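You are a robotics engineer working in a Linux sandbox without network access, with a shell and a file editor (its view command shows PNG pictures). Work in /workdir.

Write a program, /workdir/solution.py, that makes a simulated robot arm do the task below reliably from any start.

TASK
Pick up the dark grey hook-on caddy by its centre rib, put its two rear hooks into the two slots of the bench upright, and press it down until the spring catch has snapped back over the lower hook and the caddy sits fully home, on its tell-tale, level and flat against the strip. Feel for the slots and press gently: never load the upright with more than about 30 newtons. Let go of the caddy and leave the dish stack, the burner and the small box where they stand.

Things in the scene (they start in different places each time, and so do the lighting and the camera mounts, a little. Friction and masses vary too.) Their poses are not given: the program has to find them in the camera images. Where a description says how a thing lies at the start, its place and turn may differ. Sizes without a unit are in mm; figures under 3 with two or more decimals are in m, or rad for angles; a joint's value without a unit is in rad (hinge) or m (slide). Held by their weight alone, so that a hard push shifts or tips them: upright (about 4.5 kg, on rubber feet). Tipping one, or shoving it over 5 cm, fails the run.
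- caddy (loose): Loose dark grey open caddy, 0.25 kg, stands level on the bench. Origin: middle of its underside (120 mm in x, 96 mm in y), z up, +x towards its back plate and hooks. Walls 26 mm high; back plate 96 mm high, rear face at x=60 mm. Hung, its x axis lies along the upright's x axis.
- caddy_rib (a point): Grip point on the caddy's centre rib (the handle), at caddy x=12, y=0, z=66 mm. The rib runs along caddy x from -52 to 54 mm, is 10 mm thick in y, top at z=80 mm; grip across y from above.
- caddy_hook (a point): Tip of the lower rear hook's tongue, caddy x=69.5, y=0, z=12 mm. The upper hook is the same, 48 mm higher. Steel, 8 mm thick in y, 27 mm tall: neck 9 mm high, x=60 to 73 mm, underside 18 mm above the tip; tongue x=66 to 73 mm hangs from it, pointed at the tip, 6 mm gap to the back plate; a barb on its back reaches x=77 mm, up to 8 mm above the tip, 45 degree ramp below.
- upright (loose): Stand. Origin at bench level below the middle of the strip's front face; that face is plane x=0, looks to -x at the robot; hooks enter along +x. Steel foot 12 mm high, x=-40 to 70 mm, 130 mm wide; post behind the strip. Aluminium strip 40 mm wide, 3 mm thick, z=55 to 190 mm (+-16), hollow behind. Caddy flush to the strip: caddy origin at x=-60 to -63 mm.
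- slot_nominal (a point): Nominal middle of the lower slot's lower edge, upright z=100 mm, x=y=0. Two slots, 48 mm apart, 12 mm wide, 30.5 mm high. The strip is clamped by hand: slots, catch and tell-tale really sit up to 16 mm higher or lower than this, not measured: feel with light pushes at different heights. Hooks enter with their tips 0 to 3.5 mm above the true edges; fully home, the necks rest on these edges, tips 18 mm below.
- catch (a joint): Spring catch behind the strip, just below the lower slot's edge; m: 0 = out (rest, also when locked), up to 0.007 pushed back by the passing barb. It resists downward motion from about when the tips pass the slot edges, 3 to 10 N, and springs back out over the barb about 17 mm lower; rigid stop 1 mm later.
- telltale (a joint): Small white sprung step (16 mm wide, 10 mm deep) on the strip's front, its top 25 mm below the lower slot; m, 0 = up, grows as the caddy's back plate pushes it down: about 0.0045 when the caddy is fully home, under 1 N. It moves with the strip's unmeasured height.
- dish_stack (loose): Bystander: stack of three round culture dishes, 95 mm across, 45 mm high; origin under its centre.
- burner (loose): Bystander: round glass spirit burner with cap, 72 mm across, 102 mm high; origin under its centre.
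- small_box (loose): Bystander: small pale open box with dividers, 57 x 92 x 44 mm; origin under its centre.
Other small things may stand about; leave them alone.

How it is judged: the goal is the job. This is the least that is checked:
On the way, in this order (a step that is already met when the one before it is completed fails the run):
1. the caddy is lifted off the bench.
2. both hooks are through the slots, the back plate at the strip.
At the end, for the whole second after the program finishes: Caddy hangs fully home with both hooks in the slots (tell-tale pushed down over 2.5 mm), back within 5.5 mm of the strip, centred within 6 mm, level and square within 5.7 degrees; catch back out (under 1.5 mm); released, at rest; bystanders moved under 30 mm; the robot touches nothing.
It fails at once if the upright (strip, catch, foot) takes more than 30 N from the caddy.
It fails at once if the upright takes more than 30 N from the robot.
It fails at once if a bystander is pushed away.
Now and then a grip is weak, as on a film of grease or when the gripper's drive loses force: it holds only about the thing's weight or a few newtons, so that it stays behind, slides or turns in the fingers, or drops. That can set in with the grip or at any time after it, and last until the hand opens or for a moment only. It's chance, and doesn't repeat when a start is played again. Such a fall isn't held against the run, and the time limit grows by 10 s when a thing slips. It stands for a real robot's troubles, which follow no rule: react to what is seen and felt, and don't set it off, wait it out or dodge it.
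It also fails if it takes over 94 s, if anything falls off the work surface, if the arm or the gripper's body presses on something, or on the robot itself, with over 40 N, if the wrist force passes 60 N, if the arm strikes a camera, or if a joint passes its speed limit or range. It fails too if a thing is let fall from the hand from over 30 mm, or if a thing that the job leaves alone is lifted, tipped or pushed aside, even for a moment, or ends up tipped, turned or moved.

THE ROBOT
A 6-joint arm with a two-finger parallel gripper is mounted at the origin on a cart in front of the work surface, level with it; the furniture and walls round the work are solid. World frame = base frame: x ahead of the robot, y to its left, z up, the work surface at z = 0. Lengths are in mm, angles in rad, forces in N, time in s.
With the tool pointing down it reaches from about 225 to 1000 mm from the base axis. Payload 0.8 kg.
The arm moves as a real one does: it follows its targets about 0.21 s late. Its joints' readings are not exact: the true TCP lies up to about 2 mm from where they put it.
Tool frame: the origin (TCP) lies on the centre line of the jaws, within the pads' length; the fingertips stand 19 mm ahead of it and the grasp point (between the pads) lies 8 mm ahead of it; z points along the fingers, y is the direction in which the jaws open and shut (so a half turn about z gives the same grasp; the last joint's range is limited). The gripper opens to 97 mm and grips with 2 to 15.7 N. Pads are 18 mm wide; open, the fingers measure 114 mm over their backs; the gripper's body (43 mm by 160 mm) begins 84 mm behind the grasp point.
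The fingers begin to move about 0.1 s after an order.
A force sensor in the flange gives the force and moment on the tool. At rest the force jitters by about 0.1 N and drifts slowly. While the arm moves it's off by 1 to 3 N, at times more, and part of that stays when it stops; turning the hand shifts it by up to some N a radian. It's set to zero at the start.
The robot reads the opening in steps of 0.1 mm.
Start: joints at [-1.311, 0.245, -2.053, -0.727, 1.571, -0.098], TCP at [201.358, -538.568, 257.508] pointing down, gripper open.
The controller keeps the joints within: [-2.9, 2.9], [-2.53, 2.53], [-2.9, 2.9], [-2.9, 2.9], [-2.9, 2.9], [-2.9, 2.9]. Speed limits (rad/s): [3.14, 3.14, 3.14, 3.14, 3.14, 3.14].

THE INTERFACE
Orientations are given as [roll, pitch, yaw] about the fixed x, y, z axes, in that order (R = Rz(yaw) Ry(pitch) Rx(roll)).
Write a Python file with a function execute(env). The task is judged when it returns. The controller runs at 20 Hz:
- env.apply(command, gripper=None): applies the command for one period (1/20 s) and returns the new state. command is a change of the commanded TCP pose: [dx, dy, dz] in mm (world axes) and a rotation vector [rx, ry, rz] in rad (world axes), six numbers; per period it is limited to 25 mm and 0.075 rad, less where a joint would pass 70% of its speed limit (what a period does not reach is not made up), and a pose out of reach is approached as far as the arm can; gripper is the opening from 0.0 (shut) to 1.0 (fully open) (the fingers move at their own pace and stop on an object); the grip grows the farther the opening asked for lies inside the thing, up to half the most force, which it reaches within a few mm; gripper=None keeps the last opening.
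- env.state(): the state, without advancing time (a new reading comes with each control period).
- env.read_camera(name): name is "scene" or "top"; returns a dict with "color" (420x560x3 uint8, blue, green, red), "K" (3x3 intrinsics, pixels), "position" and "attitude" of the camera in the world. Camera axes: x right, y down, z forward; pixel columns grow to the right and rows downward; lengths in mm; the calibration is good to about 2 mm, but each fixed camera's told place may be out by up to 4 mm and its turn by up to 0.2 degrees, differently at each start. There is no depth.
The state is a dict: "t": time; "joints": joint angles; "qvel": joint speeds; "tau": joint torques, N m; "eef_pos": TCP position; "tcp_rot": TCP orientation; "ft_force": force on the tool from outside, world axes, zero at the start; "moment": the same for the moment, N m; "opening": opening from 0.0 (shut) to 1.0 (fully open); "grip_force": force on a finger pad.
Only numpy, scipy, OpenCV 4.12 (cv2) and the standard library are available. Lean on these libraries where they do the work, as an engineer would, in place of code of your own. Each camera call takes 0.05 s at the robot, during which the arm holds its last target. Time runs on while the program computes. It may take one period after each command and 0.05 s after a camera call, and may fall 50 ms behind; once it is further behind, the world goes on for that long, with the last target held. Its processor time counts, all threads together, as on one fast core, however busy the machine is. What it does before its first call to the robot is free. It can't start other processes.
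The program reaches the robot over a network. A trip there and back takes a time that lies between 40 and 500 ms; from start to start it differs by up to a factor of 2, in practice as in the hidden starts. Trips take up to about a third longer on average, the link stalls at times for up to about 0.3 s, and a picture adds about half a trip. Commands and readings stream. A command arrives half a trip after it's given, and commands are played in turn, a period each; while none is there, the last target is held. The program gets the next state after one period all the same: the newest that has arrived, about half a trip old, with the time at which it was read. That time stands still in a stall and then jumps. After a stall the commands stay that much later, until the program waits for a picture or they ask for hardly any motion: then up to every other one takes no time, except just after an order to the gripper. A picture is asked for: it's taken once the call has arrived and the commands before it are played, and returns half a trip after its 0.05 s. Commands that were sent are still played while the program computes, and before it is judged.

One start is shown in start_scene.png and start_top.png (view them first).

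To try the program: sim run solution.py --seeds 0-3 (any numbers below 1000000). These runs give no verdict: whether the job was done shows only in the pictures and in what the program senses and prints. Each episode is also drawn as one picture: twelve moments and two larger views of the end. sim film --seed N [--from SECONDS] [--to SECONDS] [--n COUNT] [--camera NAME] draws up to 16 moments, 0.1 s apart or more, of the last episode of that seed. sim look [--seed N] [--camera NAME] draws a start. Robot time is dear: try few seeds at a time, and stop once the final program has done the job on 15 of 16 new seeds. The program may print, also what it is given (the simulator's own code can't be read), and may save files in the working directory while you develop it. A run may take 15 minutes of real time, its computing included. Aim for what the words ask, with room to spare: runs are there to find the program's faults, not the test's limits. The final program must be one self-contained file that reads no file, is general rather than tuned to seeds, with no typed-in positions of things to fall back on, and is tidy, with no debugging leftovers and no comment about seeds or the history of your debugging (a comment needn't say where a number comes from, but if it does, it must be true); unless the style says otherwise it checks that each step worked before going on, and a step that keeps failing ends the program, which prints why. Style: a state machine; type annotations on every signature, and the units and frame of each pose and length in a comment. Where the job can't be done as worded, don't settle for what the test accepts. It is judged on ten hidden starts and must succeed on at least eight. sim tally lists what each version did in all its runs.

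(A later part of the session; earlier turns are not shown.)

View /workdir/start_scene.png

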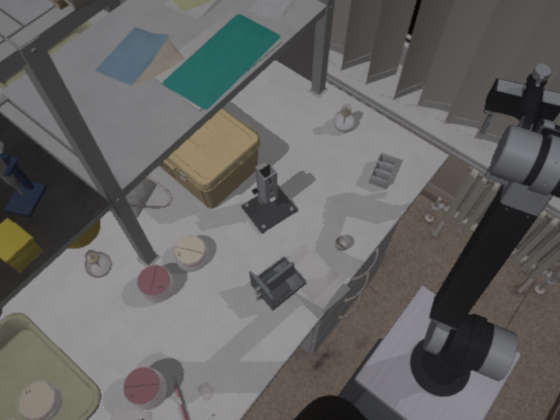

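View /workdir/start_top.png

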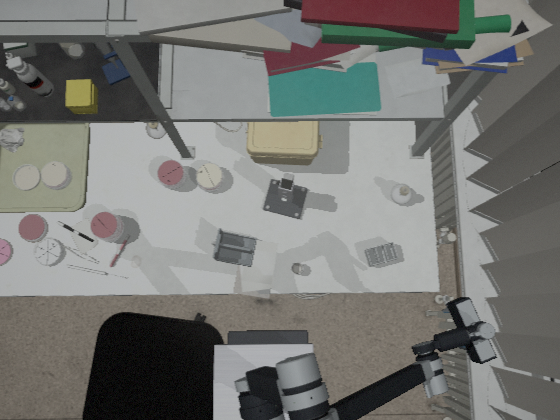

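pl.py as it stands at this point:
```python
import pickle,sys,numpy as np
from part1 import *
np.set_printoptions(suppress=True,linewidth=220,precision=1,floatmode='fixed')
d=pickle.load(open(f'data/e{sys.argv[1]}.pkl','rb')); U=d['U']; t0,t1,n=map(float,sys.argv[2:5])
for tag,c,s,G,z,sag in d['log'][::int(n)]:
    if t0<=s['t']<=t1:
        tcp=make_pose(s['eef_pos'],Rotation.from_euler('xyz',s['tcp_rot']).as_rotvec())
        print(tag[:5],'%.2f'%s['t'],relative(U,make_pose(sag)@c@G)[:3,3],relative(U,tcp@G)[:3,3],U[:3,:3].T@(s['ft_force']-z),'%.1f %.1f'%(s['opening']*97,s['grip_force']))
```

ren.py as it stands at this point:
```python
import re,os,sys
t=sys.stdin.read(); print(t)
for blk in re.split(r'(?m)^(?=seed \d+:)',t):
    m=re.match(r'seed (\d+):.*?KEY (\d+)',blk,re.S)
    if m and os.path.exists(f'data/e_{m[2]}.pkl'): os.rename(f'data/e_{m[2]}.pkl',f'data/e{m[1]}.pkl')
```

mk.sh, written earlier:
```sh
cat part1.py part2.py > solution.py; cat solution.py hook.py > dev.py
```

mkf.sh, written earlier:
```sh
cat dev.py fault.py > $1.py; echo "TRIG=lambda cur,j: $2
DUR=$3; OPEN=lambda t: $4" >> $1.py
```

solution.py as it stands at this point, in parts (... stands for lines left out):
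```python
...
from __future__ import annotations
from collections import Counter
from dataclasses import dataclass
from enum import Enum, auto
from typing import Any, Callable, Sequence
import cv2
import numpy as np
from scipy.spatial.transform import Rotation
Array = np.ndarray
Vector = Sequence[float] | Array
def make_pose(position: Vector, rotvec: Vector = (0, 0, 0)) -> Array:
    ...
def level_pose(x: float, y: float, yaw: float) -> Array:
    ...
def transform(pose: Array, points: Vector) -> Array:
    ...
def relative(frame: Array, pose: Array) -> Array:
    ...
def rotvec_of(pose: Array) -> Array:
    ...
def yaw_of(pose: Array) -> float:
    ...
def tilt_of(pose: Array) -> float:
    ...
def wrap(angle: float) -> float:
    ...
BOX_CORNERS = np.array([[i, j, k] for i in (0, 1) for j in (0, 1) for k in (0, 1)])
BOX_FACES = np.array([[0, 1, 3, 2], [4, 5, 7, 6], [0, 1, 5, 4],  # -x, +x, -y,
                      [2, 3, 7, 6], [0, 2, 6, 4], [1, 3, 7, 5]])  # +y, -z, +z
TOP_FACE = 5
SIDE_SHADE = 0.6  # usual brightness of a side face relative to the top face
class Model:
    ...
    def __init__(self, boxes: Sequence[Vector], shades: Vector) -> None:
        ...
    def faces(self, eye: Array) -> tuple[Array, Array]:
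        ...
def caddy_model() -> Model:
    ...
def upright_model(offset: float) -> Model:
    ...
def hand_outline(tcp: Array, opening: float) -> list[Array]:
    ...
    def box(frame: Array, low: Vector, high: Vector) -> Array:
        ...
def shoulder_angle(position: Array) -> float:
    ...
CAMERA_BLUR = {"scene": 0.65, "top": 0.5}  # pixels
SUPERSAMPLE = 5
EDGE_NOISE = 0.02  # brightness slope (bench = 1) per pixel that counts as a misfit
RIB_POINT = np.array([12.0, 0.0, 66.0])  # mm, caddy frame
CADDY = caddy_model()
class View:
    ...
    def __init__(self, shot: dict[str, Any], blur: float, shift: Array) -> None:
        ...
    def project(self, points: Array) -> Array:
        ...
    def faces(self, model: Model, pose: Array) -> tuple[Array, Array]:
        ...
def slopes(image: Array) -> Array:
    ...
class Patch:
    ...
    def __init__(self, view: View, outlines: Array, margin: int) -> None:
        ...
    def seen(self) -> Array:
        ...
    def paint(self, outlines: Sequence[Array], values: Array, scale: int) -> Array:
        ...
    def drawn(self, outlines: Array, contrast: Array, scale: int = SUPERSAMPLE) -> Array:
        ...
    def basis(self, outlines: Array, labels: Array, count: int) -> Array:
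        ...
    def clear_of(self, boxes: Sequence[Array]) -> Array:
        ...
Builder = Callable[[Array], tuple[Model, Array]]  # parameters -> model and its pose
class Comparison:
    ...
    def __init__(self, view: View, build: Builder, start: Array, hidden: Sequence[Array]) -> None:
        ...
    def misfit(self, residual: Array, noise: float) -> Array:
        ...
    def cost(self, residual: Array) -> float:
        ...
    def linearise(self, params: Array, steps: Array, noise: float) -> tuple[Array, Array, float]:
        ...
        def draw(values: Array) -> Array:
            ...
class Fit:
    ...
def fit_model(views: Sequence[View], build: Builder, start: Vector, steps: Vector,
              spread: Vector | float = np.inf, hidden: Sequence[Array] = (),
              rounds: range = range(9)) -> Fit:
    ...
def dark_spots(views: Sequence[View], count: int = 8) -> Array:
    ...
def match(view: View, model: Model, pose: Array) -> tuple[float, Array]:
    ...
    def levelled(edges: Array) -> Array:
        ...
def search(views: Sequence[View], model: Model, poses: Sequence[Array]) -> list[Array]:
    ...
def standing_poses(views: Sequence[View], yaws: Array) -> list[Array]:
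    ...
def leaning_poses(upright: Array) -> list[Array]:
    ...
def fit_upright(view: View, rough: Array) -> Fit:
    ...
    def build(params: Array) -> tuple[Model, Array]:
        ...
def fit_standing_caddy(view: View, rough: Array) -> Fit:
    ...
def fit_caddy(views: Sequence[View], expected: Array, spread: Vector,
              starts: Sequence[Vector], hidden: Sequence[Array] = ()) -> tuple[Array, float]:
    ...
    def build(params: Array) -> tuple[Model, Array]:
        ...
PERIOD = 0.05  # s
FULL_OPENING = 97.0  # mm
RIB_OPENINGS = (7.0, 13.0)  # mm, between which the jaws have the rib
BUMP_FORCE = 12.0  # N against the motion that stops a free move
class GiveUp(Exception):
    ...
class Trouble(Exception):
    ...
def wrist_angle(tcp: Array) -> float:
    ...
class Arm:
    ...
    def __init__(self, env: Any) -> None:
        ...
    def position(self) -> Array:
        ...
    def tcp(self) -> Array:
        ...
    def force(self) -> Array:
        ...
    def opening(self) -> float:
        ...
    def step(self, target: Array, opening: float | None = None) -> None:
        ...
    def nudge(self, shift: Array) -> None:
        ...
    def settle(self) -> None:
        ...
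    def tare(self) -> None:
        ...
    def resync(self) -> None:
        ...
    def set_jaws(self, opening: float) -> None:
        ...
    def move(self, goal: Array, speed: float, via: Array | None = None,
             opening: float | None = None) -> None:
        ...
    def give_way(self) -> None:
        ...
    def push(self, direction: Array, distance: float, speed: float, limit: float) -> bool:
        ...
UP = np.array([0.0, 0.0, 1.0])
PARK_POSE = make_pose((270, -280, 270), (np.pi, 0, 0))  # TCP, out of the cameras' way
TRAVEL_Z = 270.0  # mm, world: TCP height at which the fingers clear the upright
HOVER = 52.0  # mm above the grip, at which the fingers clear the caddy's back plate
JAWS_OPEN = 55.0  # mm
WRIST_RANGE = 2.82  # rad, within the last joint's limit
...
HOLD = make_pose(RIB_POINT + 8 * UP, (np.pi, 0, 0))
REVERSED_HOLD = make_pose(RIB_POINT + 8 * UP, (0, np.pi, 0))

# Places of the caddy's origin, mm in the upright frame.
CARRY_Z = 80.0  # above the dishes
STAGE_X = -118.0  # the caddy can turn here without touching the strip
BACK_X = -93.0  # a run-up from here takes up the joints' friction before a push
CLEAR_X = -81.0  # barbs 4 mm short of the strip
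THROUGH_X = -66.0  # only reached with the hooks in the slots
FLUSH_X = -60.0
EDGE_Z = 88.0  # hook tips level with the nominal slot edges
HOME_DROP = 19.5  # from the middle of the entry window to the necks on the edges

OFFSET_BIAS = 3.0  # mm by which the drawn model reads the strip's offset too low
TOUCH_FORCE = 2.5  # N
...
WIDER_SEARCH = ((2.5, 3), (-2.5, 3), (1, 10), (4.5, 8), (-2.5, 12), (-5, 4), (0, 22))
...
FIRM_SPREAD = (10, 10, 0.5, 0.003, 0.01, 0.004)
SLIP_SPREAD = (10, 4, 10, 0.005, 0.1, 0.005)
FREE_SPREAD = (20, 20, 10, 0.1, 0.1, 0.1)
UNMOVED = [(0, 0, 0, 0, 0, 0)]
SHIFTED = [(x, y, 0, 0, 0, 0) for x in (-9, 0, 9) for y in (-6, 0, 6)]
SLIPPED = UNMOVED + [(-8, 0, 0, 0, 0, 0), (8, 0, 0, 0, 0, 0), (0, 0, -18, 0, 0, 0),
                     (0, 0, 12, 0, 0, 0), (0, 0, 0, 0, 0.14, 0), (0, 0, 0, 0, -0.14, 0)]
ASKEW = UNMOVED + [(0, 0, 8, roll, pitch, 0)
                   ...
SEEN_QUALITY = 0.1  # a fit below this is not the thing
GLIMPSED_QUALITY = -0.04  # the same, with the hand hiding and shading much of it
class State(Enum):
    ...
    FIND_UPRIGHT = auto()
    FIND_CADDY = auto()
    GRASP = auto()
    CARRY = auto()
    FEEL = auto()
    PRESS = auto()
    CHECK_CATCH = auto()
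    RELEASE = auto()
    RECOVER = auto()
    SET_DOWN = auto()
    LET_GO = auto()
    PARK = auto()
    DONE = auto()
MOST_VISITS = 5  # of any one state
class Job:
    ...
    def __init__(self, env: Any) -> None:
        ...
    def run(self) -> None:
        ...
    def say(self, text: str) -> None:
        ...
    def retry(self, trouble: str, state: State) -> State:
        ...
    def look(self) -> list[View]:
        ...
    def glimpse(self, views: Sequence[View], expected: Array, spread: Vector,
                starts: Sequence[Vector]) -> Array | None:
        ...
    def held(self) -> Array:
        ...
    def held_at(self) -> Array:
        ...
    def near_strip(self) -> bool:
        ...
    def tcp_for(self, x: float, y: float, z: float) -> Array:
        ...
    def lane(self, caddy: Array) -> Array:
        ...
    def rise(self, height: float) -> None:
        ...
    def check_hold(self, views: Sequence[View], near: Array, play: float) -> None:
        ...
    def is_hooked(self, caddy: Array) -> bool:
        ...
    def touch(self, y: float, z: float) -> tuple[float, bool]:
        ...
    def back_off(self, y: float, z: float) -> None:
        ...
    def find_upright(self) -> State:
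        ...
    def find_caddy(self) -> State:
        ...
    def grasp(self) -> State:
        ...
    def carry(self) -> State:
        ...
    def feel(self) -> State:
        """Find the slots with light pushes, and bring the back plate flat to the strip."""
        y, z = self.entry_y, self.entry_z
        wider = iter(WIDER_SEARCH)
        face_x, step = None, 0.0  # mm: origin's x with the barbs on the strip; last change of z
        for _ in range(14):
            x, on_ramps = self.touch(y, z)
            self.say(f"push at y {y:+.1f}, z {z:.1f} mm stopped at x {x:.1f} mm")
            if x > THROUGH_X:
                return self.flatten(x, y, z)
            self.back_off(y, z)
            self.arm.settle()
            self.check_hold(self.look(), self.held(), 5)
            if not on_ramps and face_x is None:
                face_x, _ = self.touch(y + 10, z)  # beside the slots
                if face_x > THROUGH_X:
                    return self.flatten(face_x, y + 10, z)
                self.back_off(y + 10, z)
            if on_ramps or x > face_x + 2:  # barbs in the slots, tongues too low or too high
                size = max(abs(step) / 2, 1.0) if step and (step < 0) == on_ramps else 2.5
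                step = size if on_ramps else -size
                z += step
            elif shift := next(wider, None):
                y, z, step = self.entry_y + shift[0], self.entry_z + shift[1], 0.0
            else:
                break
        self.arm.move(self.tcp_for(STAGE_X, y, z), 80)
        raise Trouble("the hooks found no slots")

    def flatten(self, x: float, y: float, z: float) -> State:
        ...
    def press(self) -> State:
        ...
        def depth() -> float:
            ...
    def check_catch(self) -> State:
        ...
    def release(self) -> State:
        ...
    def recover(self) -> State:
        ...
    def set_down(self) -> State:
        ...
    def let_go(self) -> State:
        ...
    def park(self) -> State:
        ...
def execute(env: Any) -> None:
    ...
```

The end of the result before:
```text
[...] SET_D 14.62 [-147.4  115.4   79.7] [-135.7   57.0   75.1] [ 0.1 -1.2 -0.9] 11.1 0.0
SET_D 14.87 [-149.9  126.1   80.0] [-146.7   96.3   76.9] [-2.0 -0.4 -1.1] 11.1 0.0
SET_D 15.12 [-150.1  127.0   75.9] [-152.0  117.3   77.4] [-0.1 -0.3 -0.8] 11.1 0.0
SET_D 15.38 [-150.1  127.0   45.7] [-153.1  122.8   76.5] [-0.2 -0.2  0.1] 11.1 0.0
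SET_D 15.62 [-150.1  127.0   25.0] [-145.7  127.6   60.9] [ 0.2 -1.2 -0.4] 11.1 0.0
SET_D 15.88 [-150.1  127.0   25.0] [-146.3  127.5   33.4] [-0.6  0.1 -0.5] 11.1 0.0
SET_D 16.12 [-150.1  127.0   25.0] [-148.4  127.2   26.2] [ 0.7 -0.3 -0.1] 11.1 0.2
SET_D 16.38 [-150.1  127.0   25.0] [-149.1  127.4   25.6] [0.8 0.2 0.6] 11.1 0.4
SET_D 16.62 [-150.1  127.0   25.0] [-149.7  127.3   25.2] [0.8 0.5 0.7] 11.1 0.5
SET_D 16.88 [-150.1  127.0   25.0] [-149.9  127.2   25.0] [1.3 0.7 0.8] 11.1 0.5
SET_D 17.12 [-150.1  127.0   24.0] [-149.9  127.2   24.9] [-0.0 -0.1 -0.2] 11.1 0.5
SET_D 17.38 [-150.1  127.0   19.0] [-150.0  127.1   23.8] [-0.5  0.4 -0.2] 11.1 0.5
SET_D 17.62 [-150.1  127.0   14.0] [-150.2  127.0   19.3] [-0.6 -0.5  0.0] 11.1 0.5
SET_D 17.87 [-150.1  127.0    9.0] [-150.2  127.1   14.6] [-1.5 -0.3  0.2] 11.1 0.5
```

```bash
cd /workdir; python3 pl.py 11 10.5 13.2 3; python3 - <<'E'
s=open('part2.py').read()
def rep(a,b):
    global s
    assert s.count(a)==1,a
    s=s.replace(a,b)
rep('''        face_x, step = None, 0.0  # mm: origin's x with the barbs on the strip; last change of z
''','''        face_x, face_felt = FACE_X, False
        step = 0.0  # mm, the last change of z
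''')
rep('''            if not on_ramps and face_x is None:
                face_x, _ = self.touch(y + 10, z)  # beside the slots
''','''            if not (on_ramps or face_felt) and face_x < x < face_x + 3.5:
                # Barbs or tongues? A push beside the slots shows where the barbs stop.
                face_x, face_felt = self.touch(y + 10, z)[0], True
''')
rep("THROUGH_X = ","FACE_X = -77.0  # barbs on the strip's face\nTHROUGH_X = ")
open('part2.py','w').write(s)
E
sh mk.sh
sh mkf.sh fb "cur['tag']=='PRESS'" 99 "9.99"
sh mkf.sh fc "cur['tag']=='PRESS' and j.entry_z-j.held_at()[2]>5.5" 99 "9.99"
sim run fb.py --seeds 14 | python3 ren.py; sim run fc.py --seeds 15 | python3 ren.py
```

```text
GRASP 10.53 [-182.7  309.7   74.0] [-182.3  309.3   92.7] [-1.3  3.3  0.2] 55.1 0.0
GRASP 10.68 [-182.7  309.7   74.0] [-182.5  309.2   82.3] [-2.0  2.8  1.1] 55.1 0.0
GRASP 10.82 [-182.7  309.7   74.0] [-182.6  309.1   76.6] [-2.3  2.7  0.5] 55.1 0.0
GRASP 10.97 [-182.7  309.7   74.0] [-182.4  309.2   75.4] [-1.9  2.1  0.6] 55.1 0.0
GRASP 11.13 [-182.7  309.7   74.0] [-182.4  309.3   75.2] [-2.1  2.2  0.6] 55.1 0.0
GRASP 11.28 [-182.7  309.7   74.0] [-182.4  309.3   75.0] [-1.9  1.9  0.7] 55.1 0.0
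GRASP 11.42 [-182.7  309.7   74.0] [-182.4  309.3   74.9] [-1.9  2.1  0.4] 55.1 0.0
GRASP 11.56 [-182.4  309.3   74.9] [-182.5  309.3   74.8] [-0.3  0.1 -0.0] 55.1 0.0
GRASP 11.73 [-182.4  309.3   74.9] [-182.7  309.5   74.8] [-0.1  0.2 -0.1] 55.1 0.0
GRASP 11.88 [-182.4  309.3   74.9] [-182.7  309.5   74.8] [-0.1  0.2 -0.2] 38.9 0.0
GRASP 12.02 [-182.4  309.3   74.9] [-182.7  309.5   74.8] [0.0 0.2 0.0] 19.4 0.0
GRASP 12.18 [-182.4  309.3   74.9] [-182.7  309.5   74.8] [-0.1  0.1 -0.5] 10.0 7.8
GRASP 12.31 [-170.9  312.5    0.1] [-171.3  312.7   -0.0] [ 0.2 -0.1 -0.4] 10.0 6.1
GRASP 12.48 [-170.9  312.5    9.6] [-171.3  312.7   -0.0] [-0.1  0.3 -0.3] 10.0 5.3
GRASP 12.63 [-170.9  312.5   31.6] [-171.3  312.7   -0.0] [ 0.2  0.2 -0.1] 10.0 5.3
GRASP 12.75 [-170.9  312.5   56.8] [-173.6  311.0    1.6] [-0.2  0.9 -1.6] 10.0 5.3
GRASP 12.93 [-170.9  312.5   75.7] [-175.7  309.4   19.8] [-0.6  1.1 -1.3] 9.9 5.3
PARK 13.07 [-170.9  312.5   80.1] [-176.4  308.8   40.2] [-1.0  0.1 -0.0] 0.6 0.0
seed 14: stopped at 104.01 s: out of time (104.01 s, 8.03 s of it while the program computed)
  peaks (forces smoothed over 0.04 s; joint_speed as a share of its limit): {'wrist_N': 13.59, 'joint_speed': 0.24}
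  printed:
      0.0 s  FIND_UPRIGHT
      1.2 s  FIND_CADDY
      2.8 s  GRASP
     11.3 s  CARRY
          fit [-5.3  5.3  0.1] [ 0.  -0.5  0. ] 0.12
          fit [-1.2  0.4  1.4] [ 0.2 -1.2  0.1] 0.12
     18.1 s  FEEL
     26.1 s  push at y +0.0, z 93.8 mm stopped at x -60.7 mm
     26.6 s  PRESS
       >>> FAULT 26.5833
     30.1 s  firm stop 13.4 mm below the entry
     30.1 s  CHECK_CATCH
     32.7 s  a tug met no catch
     32.7 s  RECOVER
          fit [-3.6  1.8  8.8] [-0.  -4.   0.3] 0.07
     38.0 s  SET_DOWN
     46.7 s  LET_GO
          fit [ 1.5 -0.9 -0.6] [-0.1 -0.1  0.2] 0.12
     50.2 s  GRASP
     53.9 s  CARRY
          fit [-7.7  1.7 -0.3] [ 0.  -0.   0.4] 0.1
          fit [ 2.4 -0.6 -2.8] [0.2 2.  0.4] 0.12
     60.8 s  FEEL
     63.8 s  push at y +0.0, z 93.8 mm stopped at x -83.9 mm
          fit [ 4.6 -0.2 -3.3] [0.  4.2 0.3] 0.09
     66.4 s  the caddy has moved in the jaws: 5 mm along, -3 mm up, 4 deg
     66.4 s  RECOVER
     67.9 s  SET_DOWN
     75.7 s  LET_GO
          fit [ 7.1 -1.9 -0.5] [-0.1  0.   0.1] 0.12
     79.2 s  GRASP
     83.1 s  CARRY
          fit [-0.1 -1.1 -0.1] [ 0.  -0.7  0.1] 0.11
          fit [-1.3  0.6  1.8] [ 0.  -1.2  0.2] 0.11
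     90.1 s  FEEL
     98.0 s  push at y +0.0, z 93.8 mm stopped at x -60.7 mm
     98.4 s  PRESS
    KEY 2412187
seed 14 drawn, picture: /workdir/pics/film_53_14.png
1 run

seed 15: ran (39.0 s, 3.75 s of it while the program computed)
  peaks (forces smoothed over 0.04 s; joint_speed as a share of its limit): {'wrist_N': 13.43, 'joint_speed': 0.35}
  printed:
      0.0 s  FIND_UPRIGHT
      1.2 s  FIND_CADDY
      2.6 s  GRASP
      9.9 s  CARRY
          fit [-2.5  2.4 -0.2] [ 0.  -0.7 -0. ] 0.24
          fit [-0.9  0.1  0.4] [ 0. -1. -0.] 0.25
     14.2 s  FEEL
     22.3 s  push at y +0.0, z 91.3 mm stopped at x -59.1 mm
     22.7 s  PRESS
       >>> FAULT 24.725
     27.3 s  firm stop 17.9 mm below the entry
     27.3 s  CHECK_CATCH
     32.2 s  RELEASE
          fit [-1.6  1.5 -9.6] [ 0.5 -1.8  0. ] 0.22
     37.6 s  done: the caddy hangs home and the catch holds it
    KEY 2435903
seed 15 drawn, picture: /workdir/pics/film_54_15.png
1 run
```

```bash
cd /workdir; python3 pl.py 14 26 68 7; echo; python3 pl.py 15 24 33 6
```

```text
FEEL 26.22 [-58.6   0.5  93.8] [-60.6   0.3  92.5] [-7.0 -0.0  1.0] 10.0 7.9
FEEL 26.58 [-62.4   0.5  93.8] [-60.6   0.3  92.5] [-7.0 -0.0  1.3] 10.0 7.9
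PRESS 26.91 [-62.7   0.5  92.5] [-60.6   0.3  92.5] [-6.8  0.2  1.0] 10.0 6.4
PRESS 27.27 [-62.7   0.5  90.9] [-60.5   0.3  92.5] [-6.3  0.3 -1.2] 10.1 4.4
PRESS 27.62 [-62.7   0.5  89.3] [-60.3  -0.1  91.9] [-7.8  0.4  1.3] 10.1 4.5
PRESS 27.98 [-62.7   0.5  87.7] [-60.1  -0.3  90.7] [-9.9  0.5  4.4] 10.1 4.5
PRESS 28.32 [-62.7   0.5  86.2] [-58.4  -0.9  90.2] [-4.0  0.4  4.3] 10.0 2.0
PRESS 28.66 [-62.7   0.5  84.6] [-60.8   0.5  86.9] [-3.3 -1.2  3.5] 10.1 3.3
PRESS 28.83 [-62.7   0.5  83.0] [-61.0   0.7  86.0] [-3.5 -1.3  6.9] 10.1 4.0
PRESS 29.37 [-62.7   0.5  81.9] [-61.2   0.5  84.1] [1.3 0.8 6.7] 10.0 1.9
PRESS 29.73 [-62.7   0.5  80.3] [-62.2   0.5  82.3] [1.3 1.0 6.9] 10.0 1.9
PRESS 30.08 [-62.7   0.5  78.7] [-62.6   0.3  80.6] [0.0 1.1 7.3] 10.0 2.1
CHECK 30.41 [-62.7   0.5  80.5] [-62.5   0.2  79.2] [-0.5  0.8  7.3] 10.0 2.0
CHECK 30.77 [-62.7   0.5  83.3] [-62.5   0.2  78.7] [0.1 1.1 7.1] 10.0 2.1
CHECK 31.12 [-62.7   0.5  86.1] [-63.8   0.9  79.1] [ 7.5 -1.6  3.6] 10.1 4.5
CHECK 31.48 [-62.7   0.5  87.7] [-64.9   1.5  81.1] [ 9.7 -2.2  0.0] 10.1 6.1
CHECK 31.82 [-62.7   0.5  89.1] [-66.6   2.0  82.0] [ 4.7 -0.7  0.4] 10.0 2.6
CHECK 32.17 [-62.7   0.5  90.3] [-64.9   1.1  86.8] [-0.5 -1.0  0.2] 10.0 2.0
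CHECK 32.52 [-62.7   0.5  91.7] [-63.4  -0.1  89.6] [-1.4  0.5 -0.9] 10.0 2.0
RECOV 32.88 [-63.3  -0.1  90.5] [-63.3  -0.2  91.1] [-2.1 -0.1 -1.3] 10.0 2.4
RECOV 33.21 [-63.3  -0.1  90.5] [-63.3  -0.1  91.6] [-2.2 -0.3 -2.6] 10.0 3.0
RECOV 33.58 [-63.3  -0.1  90.5] [-61.8  -0.9  92.4] [-2.5 -0.1 -1.2] 10.0 2.0
RECOV 35.04 [-63.3  -0.1  91.3] [-62.0  -1.0  91.0] [-0.2 -0.5  0.2] 10.0 2.0
RECOV 35.39 [-63.3  -0.1  94.1] [-62.3  -0.8  90.8] [ 0.0 -0.6  0.1] 10.0 1.9
RECOV 35.75 [-63.3  -0.1  96.9] [-64.1   0.1  92.0] [-0.0 -0.1 -0.1] 10.0 2.0
RECOV 36.09 [-64.5   0.1  94.3] [-64.9   0.4  95.5] [-0.1 -0.2 -0.5] 10.0 2.0
RECOV 36.43 [-69.7   0.1  94.3] [-63.7  -0.4  97.1] [-1.2  0.3 -1.1] 10.0 1.9
RECOV 36.78 [-80.7   0.1  94.4] [-69.6  -0.5  93.8] [ 0.3  0.2 -0.1] 10.0 1.9
RECOV 37.12 [-94.1   0.2  94.5] [-80.7  -0.1  93.7] [ 0.7 -0.6 -0.6] 10.0 2.0
RECOV 37.50 [-106.9    0.2   94.6] [-95.0  -0.1  94.4] [-0.1 -0.1  0.3] 10.0 2.0
RECOV 37.83 [-115.8    0.3   94.7] [-106.6   -0.1   94.5] [ 0.3 -0.7 -0.2] 10.0 2.0
SET_D 38.19 [-118.1    1.6   94.7] [-115.6   -0.1   94.6] [ 1.0 -0.1 -0.1] 10.0 1.9
SET_D 38.53 [-119.7   25.4   93.8] [-118.6    0.9   94.5] [ 0.4 -0.4  0.2] 10.0 2.0
SET_D 38.89 [-121.3   72.5   92.0] [-119.8   27.9   93.5] [0.7 0.1 0.8] 10.0 2.0
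SET_D 39.23 [-119.7  133.4   89.7] [-120.6   73.8   91.8] [ 0.0 -0.6  0.3] 10.0 2.0
SET_D 39.58 [-112.2  198.9   87.3] [-118.8  135.6   89.6] [ 0.7 -0.6 -0.6] 10.0 1.9
SET_D 39.94 [-97.0 261.6  85.0] [-115.0  202.2   88.4] [ 0.1  0.9 -0.6] 10.0 1.9
SET_D 40.26 [-74.3 315.5  83.0] [-100.6  258.0   87.0] [-1.6 -0.1  0.5] 10.0 1.9
SET_D 40.62 [-45.5 357.1  81.6] [-77.3 314.2  85.2] [0.8 0.6 0.0] 10.0 1.9
SET_D 40.99 [-13.4 385.1  80.7] [-47.3 357.2  83.9] [-0.1  0.4  1.0] 10.0 1.9
SET_D 41.34 [ 18.2 401.2  80.2] [-12.3 385.2  81.4] [ 0.5  1.0 -0.8] 10.0 2.0
SET_D 41.70 [ 44.5 408.5  80.0] [ 20.4 401.3  80.0] [ 0.3 -0.4 -0.8] 10.0 2.0
SET_D 42.04 [ 60.4 410.8  80.0] [ 45.0 409.0  79.8] [-0.1  0.5  0.1] 10.0 2.0
SET_D 42.39 [ 63.1 411.1  71.4] [ 59.2 413.2  79.8] [ 0.2  0.8 -0.3] 10.0 2.0
SET_D 42.74 [ 63.1 411.1  29.1] [ 65.5 412.2  68.4] [-0.3  0.1 -0.3] 10.0 1.9
SET_D 43.10 [ 63.1 411.1  25.0] [ 63.3 411.0  29.4] [ 0.3  0.8 -0.1] 10.0 2.0
SET_D 43.45 [ 63.1 411.1  25.0] [ 63.5 411.1  25.6] [0.4 0.1 0.3] 10.0 2.0
SET_D 43.80 [ 63.1 411.1  25.0] [ 63.2 411.0  25.0] [0.3 0.0 0.1] 10.0 2.0
SET_D 44.14 [ 63.1 411.1  24.0] [ 63.2 411.0  24.9] [0.1 0.0 0.1] 10.0 2.0
SET_D 44.48 [ 63.1 411.1  17.0] [ 63.5 411.1  23.4] [-0.0  0.6  0.2] 10.0 2.0
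SET_D 44.83 [ 63.1 411.1  10.0] [ 63.0 410.8  16.6] [-0.7  0.2 -0.5] 10.0 2.0
SET_D 45.18 [ 63.1 411.1   4.0] [ 63.3 410.9  11.4] [-0.3  1.0  0.4] 10.0 2.0
SET_D 45.53 [ 63.1 411.1  -3.0] [ 63.2 410.8   4.6] [-0.7  0.2  0.2] 10.0 2.0
SET_D 45.89 [ 63.1 411.1  -6.0] [ 64.1 411.2  -1.5] [-1.8  0.2  7.4] 10.0 2.1
SET_D 46.24 [ 63.1 411.1  -6.0] [ 64.1 411.1  -5.1] [1.1 0.6 7.5] 10.0 2.1
SET_D 46.59 [ 63.1 411.1  -6.0] [ 64.0 411.1  -5.6] [1.2 0.7 7.0] 10.0 2.0
LET_G 46.94 [ 63.9 410.9  -5.6] [ 64.0 411.1  -5.6] [1.3 0.8 7.3] 10.0 2.0
LET_G 47.29 [ 63.9 410.9  -5.6] [ 62.2 410.5  -7.3] [-0.4  0.4  3.0] 51.0 0.0
LET_G 47.63 [ 63.9 410.9  15.8] [ 62.0 410.5  -7.4] [-0.3  0.3  3.1] 55.1 0.0
LET_G 47.99 [ 63.9 410.9  51.2] [ 61.5 409.7  16.7] [-0.3  0.5  2.5] 55.1 0.0
LET_G 48.35 [ 63.9 410.9  51.2] [ 64.2 410.6  49.4] [0.1 0.1 2.8] 55.1 0.0
LET_G 48.67 [ 63.9 410.9  51.2] [ 63.8 410.4  50.5] [0.4 0.1 2.5] 55.1 0.0
GRASP 50.29 [ 63.9 410.9  51.2] [ 64.0 410.5  51.1] [0.2 0.7 2.8] 55.1 0.0
GRASP 50.62 [ 64.6 408.1  51.2] [ 64.0 410.5  51.1] [0.0 0.5 2.5] 55.1 0.0
GRASP 50.99 [ 64.6 408.1  33.8] [ 64.9 408.9  51.2] [-0.7  0.6  2.0] 55.1 0.0
GRASP 51.35 [ 64.6 408.1   5.8] [ 67.7 408.9  34.0] [-0.1 -0.1  2.2] 55.1 0.0
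GRASP 51.70 [ 64.6 408.1  -0.8] [ 64.7 407.9   5.1] [-0.1  1.6  3.2] 55.1 0.0
GRASP 52.05 [ 64.6 408.1  -0.8] [ 64.8 407.9  -0.4] [-0.3  0.5  2.7] 55.1 0.0
GRASP 52.40 [ 64.6 408.1  -0.8] [ 64.7 407.9  -0.8] [0.0 0.2 3.3] 55.1 0.0
GRASP 52.75 [ 64.7 407.8  -0.8] [ 64.7 407.9  -0.9] [-0.4 -0.2  0.1] 48.0 0.0
GRASP 53.09 [ 64.7 407.8  -0.8] [ 64.6 407.9  -1.0] [-0.3  0.0 -1.4] 10.0 7.8
GRASP 53.43 [ 64.1 412.4  16.0] [ 64.0 412.6  -0.0] [-0.3 -0.0 -1.3] 10.0 7.8
GRASP 53.80 [ 64.1 412.4  70.7] [ 59.7 411.3  16.3] [ 0.1  0.8 -3.7] 10.0 7.9
CARRY 54.13 [ 61.4 412.2  80.2] [ 60.4 411.5  65.6] [-1.2 -0.2 -2.7] 10.0 7.9
CARRY 54.50 [ 45.5 410.2  80.2] [ 62.8 412.3  81.1] [ 0.6  0.2 -3.3] 10.0 7.8
CARRY 54.85 [ 19.2 403.6  80.3] [ 44.3 407.8  80.3] [-0.3  0.1 -3.5] 10.0 7.8
CARRY 55.20 [-12.4 388.6  80.7] [ 16.5 402.4  80.3] [-0.9  0.9 -3.1] 10.0 7.9
CARRY 55.55 [-44.7 362.0  81.5] [ -7.7 394.7  80.5] [-0.4  0.8 -3.2] 10.0 7.8
CARRY 55.89 [-73.5 322.0  82.8] [-37.7 369.2  81.3] [ 1.2  0.2 -3.4] 10.0 7.8
CARRY 56.24 [-96.3 269.5  84.5] [-67.0 331.7  82.5] [-0.5  0.2 -3.2] 10.0 7.8
CARRY 56.61 [-111.7  207.6   86.6] [-92.2 279.5  84.3] [ 0.3 -1.2 -3.0] 10.0 7.8
CARRY 56.94 [-119.5  142.1   88.9] [-108.2  222.5   86.3] [ 0.5 -0.1 -2.5] 10.0 7.8
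CARRY 57.30 [-121.4   80.2   91.0] [-117.4  156.2   88.8] [-0.0 -0.1 -5.0] 10.0 7.8
CARRY 57.66 [-119.9   30.9   92.8] [-125.4   93.7   89.8] [ 0.4 -2.1 -3.6] 10.0 7.8
CARRY 57.98 [-118.2    3.5   93.7] [-123.1   45.8   94.1] [-0.9 -2.0 -3.5] 10.0 7.9
CARRY 58.35 [-118.0    0.5   93.8] [-118.7    8.6   93.5] [-0.2  0.5 -3.1] 10.0 7.9
CARRY 58.70 [-118.0    0.5   93.8] [-118.0    1.1   93.6] [ 0.2 -0.7 -3.2] 10.0 7.8
FEEL 60.88 [-125.7    0.5   93.8] [-125.6    0.5   93.7] [-0.0 -0.7 -3.2] 10.0 7.8
FEEL 61.23 [-104.4   -0.6   93.8] [-124.1   -0.3   93.7] [ 0.4 -1.1 -3.1] 10.0 7.9
FEEL 61.58 [-83.1  -1.1  93.8] [-103.1   -2.2   93.7] [-0.1 -1.1 -3.6] 10.0 7.8
FEEL 61.94 [-81.0  -1.1  93.8] [-84.9  -1.2  93.6] [-0.4 -1.2 -2.6] 10.0 7.9
FEEL 62.29 [-81.0  -1.1  93.8] [-83.9  -0.8  92.3] [-6.9 -1.5 -2.0] 10.0 7.9
FEEL 62.63 [-81.0  -1.1  93.8] [-83.9  -0.8  92.2] [-0.0 -0.0 -0.1] 10.0 7.8
FEEL 63.00 [-79.6  -1.1  93.8] [-83.9  -0.8  92.1] [-0.5  0.3 -0.0] 10.0 7.8
FEEL 63.34 [-78.2  -1.1  93.8] [-83.9  -0.8  91.5] [-3.3  0.2  0.4] 10.0 7.8
FEEL 63.67 [-78.2  -1.1  93.8] [-84.0  -0.7  90.9] [-5.5  0.1  1.5] 10.0 7.8
FEEL 64.04 [-82.0  -1.1  93.8] [-83.9  -0.7  90.9] [-5.9  0.3  1.4] 10.0 7.8
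FEEL 64.38 [-92.7  -1.1  93.8] [-84.1  -0.6  90.8] [-2.8 -0.6  0.0] 10.0 7.9
FEEL 64.74 [-93.0  -1.1  93.8] [-89.7  -0.2  93.1] [ 7.3 -0.1 -1.5] 10.0 7.9
FEEL 65.09 [-93.0  -1.1  93.8] [-92.6  -1.2  93.7] [ 6.8  0.7 -1.0] 10.0 7.8
RECOV 66.53 [-93.0  -1.2  93.7] [-92.9  -1.1  93.7] [ 6.7  0.7 -1.1] 10.0 7.8
RECOV 66.88 [-93.0  -1.2  93.7] [-92.9  -1.1  93.7] [ 6.7  0.8 -1.0] 10.0 7.8
RECOV 67.23 [-97.2  -1.1  93.7] [-92.8  -1.2  93.7] [ 6.7  0.4 -1.3] 10.0 7.8
RECOV 67.58 [-110.3   -1.1   93.7] [-98.9  -1.1  93.5] [ 7.4  0.1 -1.5] 10.0 7.8
SET_D 67.93 [-118.0   -1.1   93.7] [-111.3   -1.1   93.6] [ 6.6  1.0 -1.1] 10.0 7.8

PRESS 24.28 [-61.1  -0.0  84.5] [-58.5  -0.0  87.6] [-11.5   0.1   6.5] 10.0 7.9
PRESS 24.58 [-61.1  -0.0  83.2] [-58.5   0.0  86.3] [-12.5   0.1   7.2] 10.0 7.9
PRESS 24.86 [-61.1  -0.0  81.8] [-58.5   0.0  85.1] [-12.4   0.2   7.8] 10.0 7.9
PRESS 25.17 [-61.1  -0.0  80.5] [-58.0   0.0  83.8] [-8.6  0.1  5.5] 10.1 4.4
PRESS 25.48 [-61.1  -0.0  79.1] [-56.9   0.1  82.6] [-0.1 -0.0  1.5] 10.0 1.4
PRESS 25.75 [-61.1  -0.0  77.8] [-57.7  -0.0  80.7] [-0.4  0.5  0.7] 10.0 2.2
PRESS 26.08 [-61.1  -0.0  76.4] [-58.8  -0.4  78.7] [2.7 0.9 1.3] 10.0 2.1
PRESS 26.38 [-61.1  -0.0  75.2] [-60.7  -0.8  76.3] [2.4 0.2 0.9] 10.0 2.0
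PRESS 26.67 [-61.1  -0.0  74.2] [-60.7  -0.8  75.2] [2.2 0.1 1.3] 10.0 2.0
PRESS 26.98 [-61.1  -0.0  73.1] [-60.7  -0.8  74.2] [2.2 0.5 2.0] 10.0 1.9
PRESS 27.28 [-61.1  -0.0  72.1] [-60.6  -0.7  73.4] [-1.1  0.2  7.1] 10.0 2.1
CHECK 27.58 [-61.1  -0.0  73.5] [-60.3  -0.3  73.0] [-3.5 -0.9 11.3] 10.1 4.3
CHECK 27.88 [-61.1  -0.0  75.9] [-60.3  -0.3  73.0] [-3.5 -1.1 11.2] 10.1 4.2
CHECK 28.18 [-61.1  -0.0  78.3] [-60.7  -0.5  72.7] [ 3.0 -0.3  9.6] 10.1 3.5
CHECK 28.48 [-61.1  -0.0  80.5] [-63.7  -1.0  73.4] [ 3.0 -0.4  0.1] 10.0 2.0
CHECK 28.78 [-61.1  -0.0  81.7] [-64.0  -1.1  77.7] [ 0.9 -0.2 -0.6] 10.0 1.9
CHECK 29.07 [-61.1  -0.0  82.9] [-62.1  -0.5  80.6] [ 0.3 -0.9 -1.9] 10.0 2.5
CHECK 29.38 [-61.1  -0.0  83.5] [-62.1  -0.3  81.7] [-0.5 -0.7 -3.3] 10.1 3.4
CHECK 29.68 [-61.1  -0.0  82.3] [-61.9  -0.2  82.6] [-1.5 -0.4 -3.7] 10.1 3.6
CHECK 29.97 [-61.1  -0.0  81.1] [-61.8  -0.2  82.7] [-3.0 -0.5 -3.9] 10.1 3.8
CHECK 30.27 [-61.1  -0.0  79.9] [-60.6   0.0  83.3] [-5.2 -1.1 -3.4] 10.1 4.4
CHECK 30.58 [-61.1  -0.0  78.7] [-59.9   0.3  83.0] [-7.8 -1.0 -0.4] 10.1 4.0
CHECK 30.88 [-61.1  -0.0  77.5] [-59.1   0.5  82.3] [-6.4 -0.4 -0.1] 10.1 3.7
CHECK 31.18 [-61.1  -0.0  76.3] [-58.6   0.6  81.5] [-8.1 -0.1  1.8] 10.1 3.8
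CHECK 31.48 [-61.1  -0.0  75.1] [-58.1   0.8  80.7] [-8.2 -0.4  2.3] 10.1 3.8
CHECK 31.77 [-61.1  -0.0  73.9] [-57.7   0.9  79.8] [-8.4  0.0  2.3] 10.1 3.9
CHECK 32.08 [-61.1  -0.0  72.7] [-57.0   1.1  79.0] [-8.2 -0.3  4.7] 10.1 4.1
RELEA 32.37 [-57.7   0.9  79.1] [-56.0   1.2  78.8] [-8.1 -1.9  7.0] 10.1 4.3
RELEA 32.68 [-57.7   0.9  79.1] [-55.1   1.4  79.3] [-0.6 -0.3  2.8] 35.9 0.0
RELEA 32.98 [-57.7   0.9  80.3] [-56.6   1.0  78.6] [-0.1  0.6  3.5] 54.9 0.0
```

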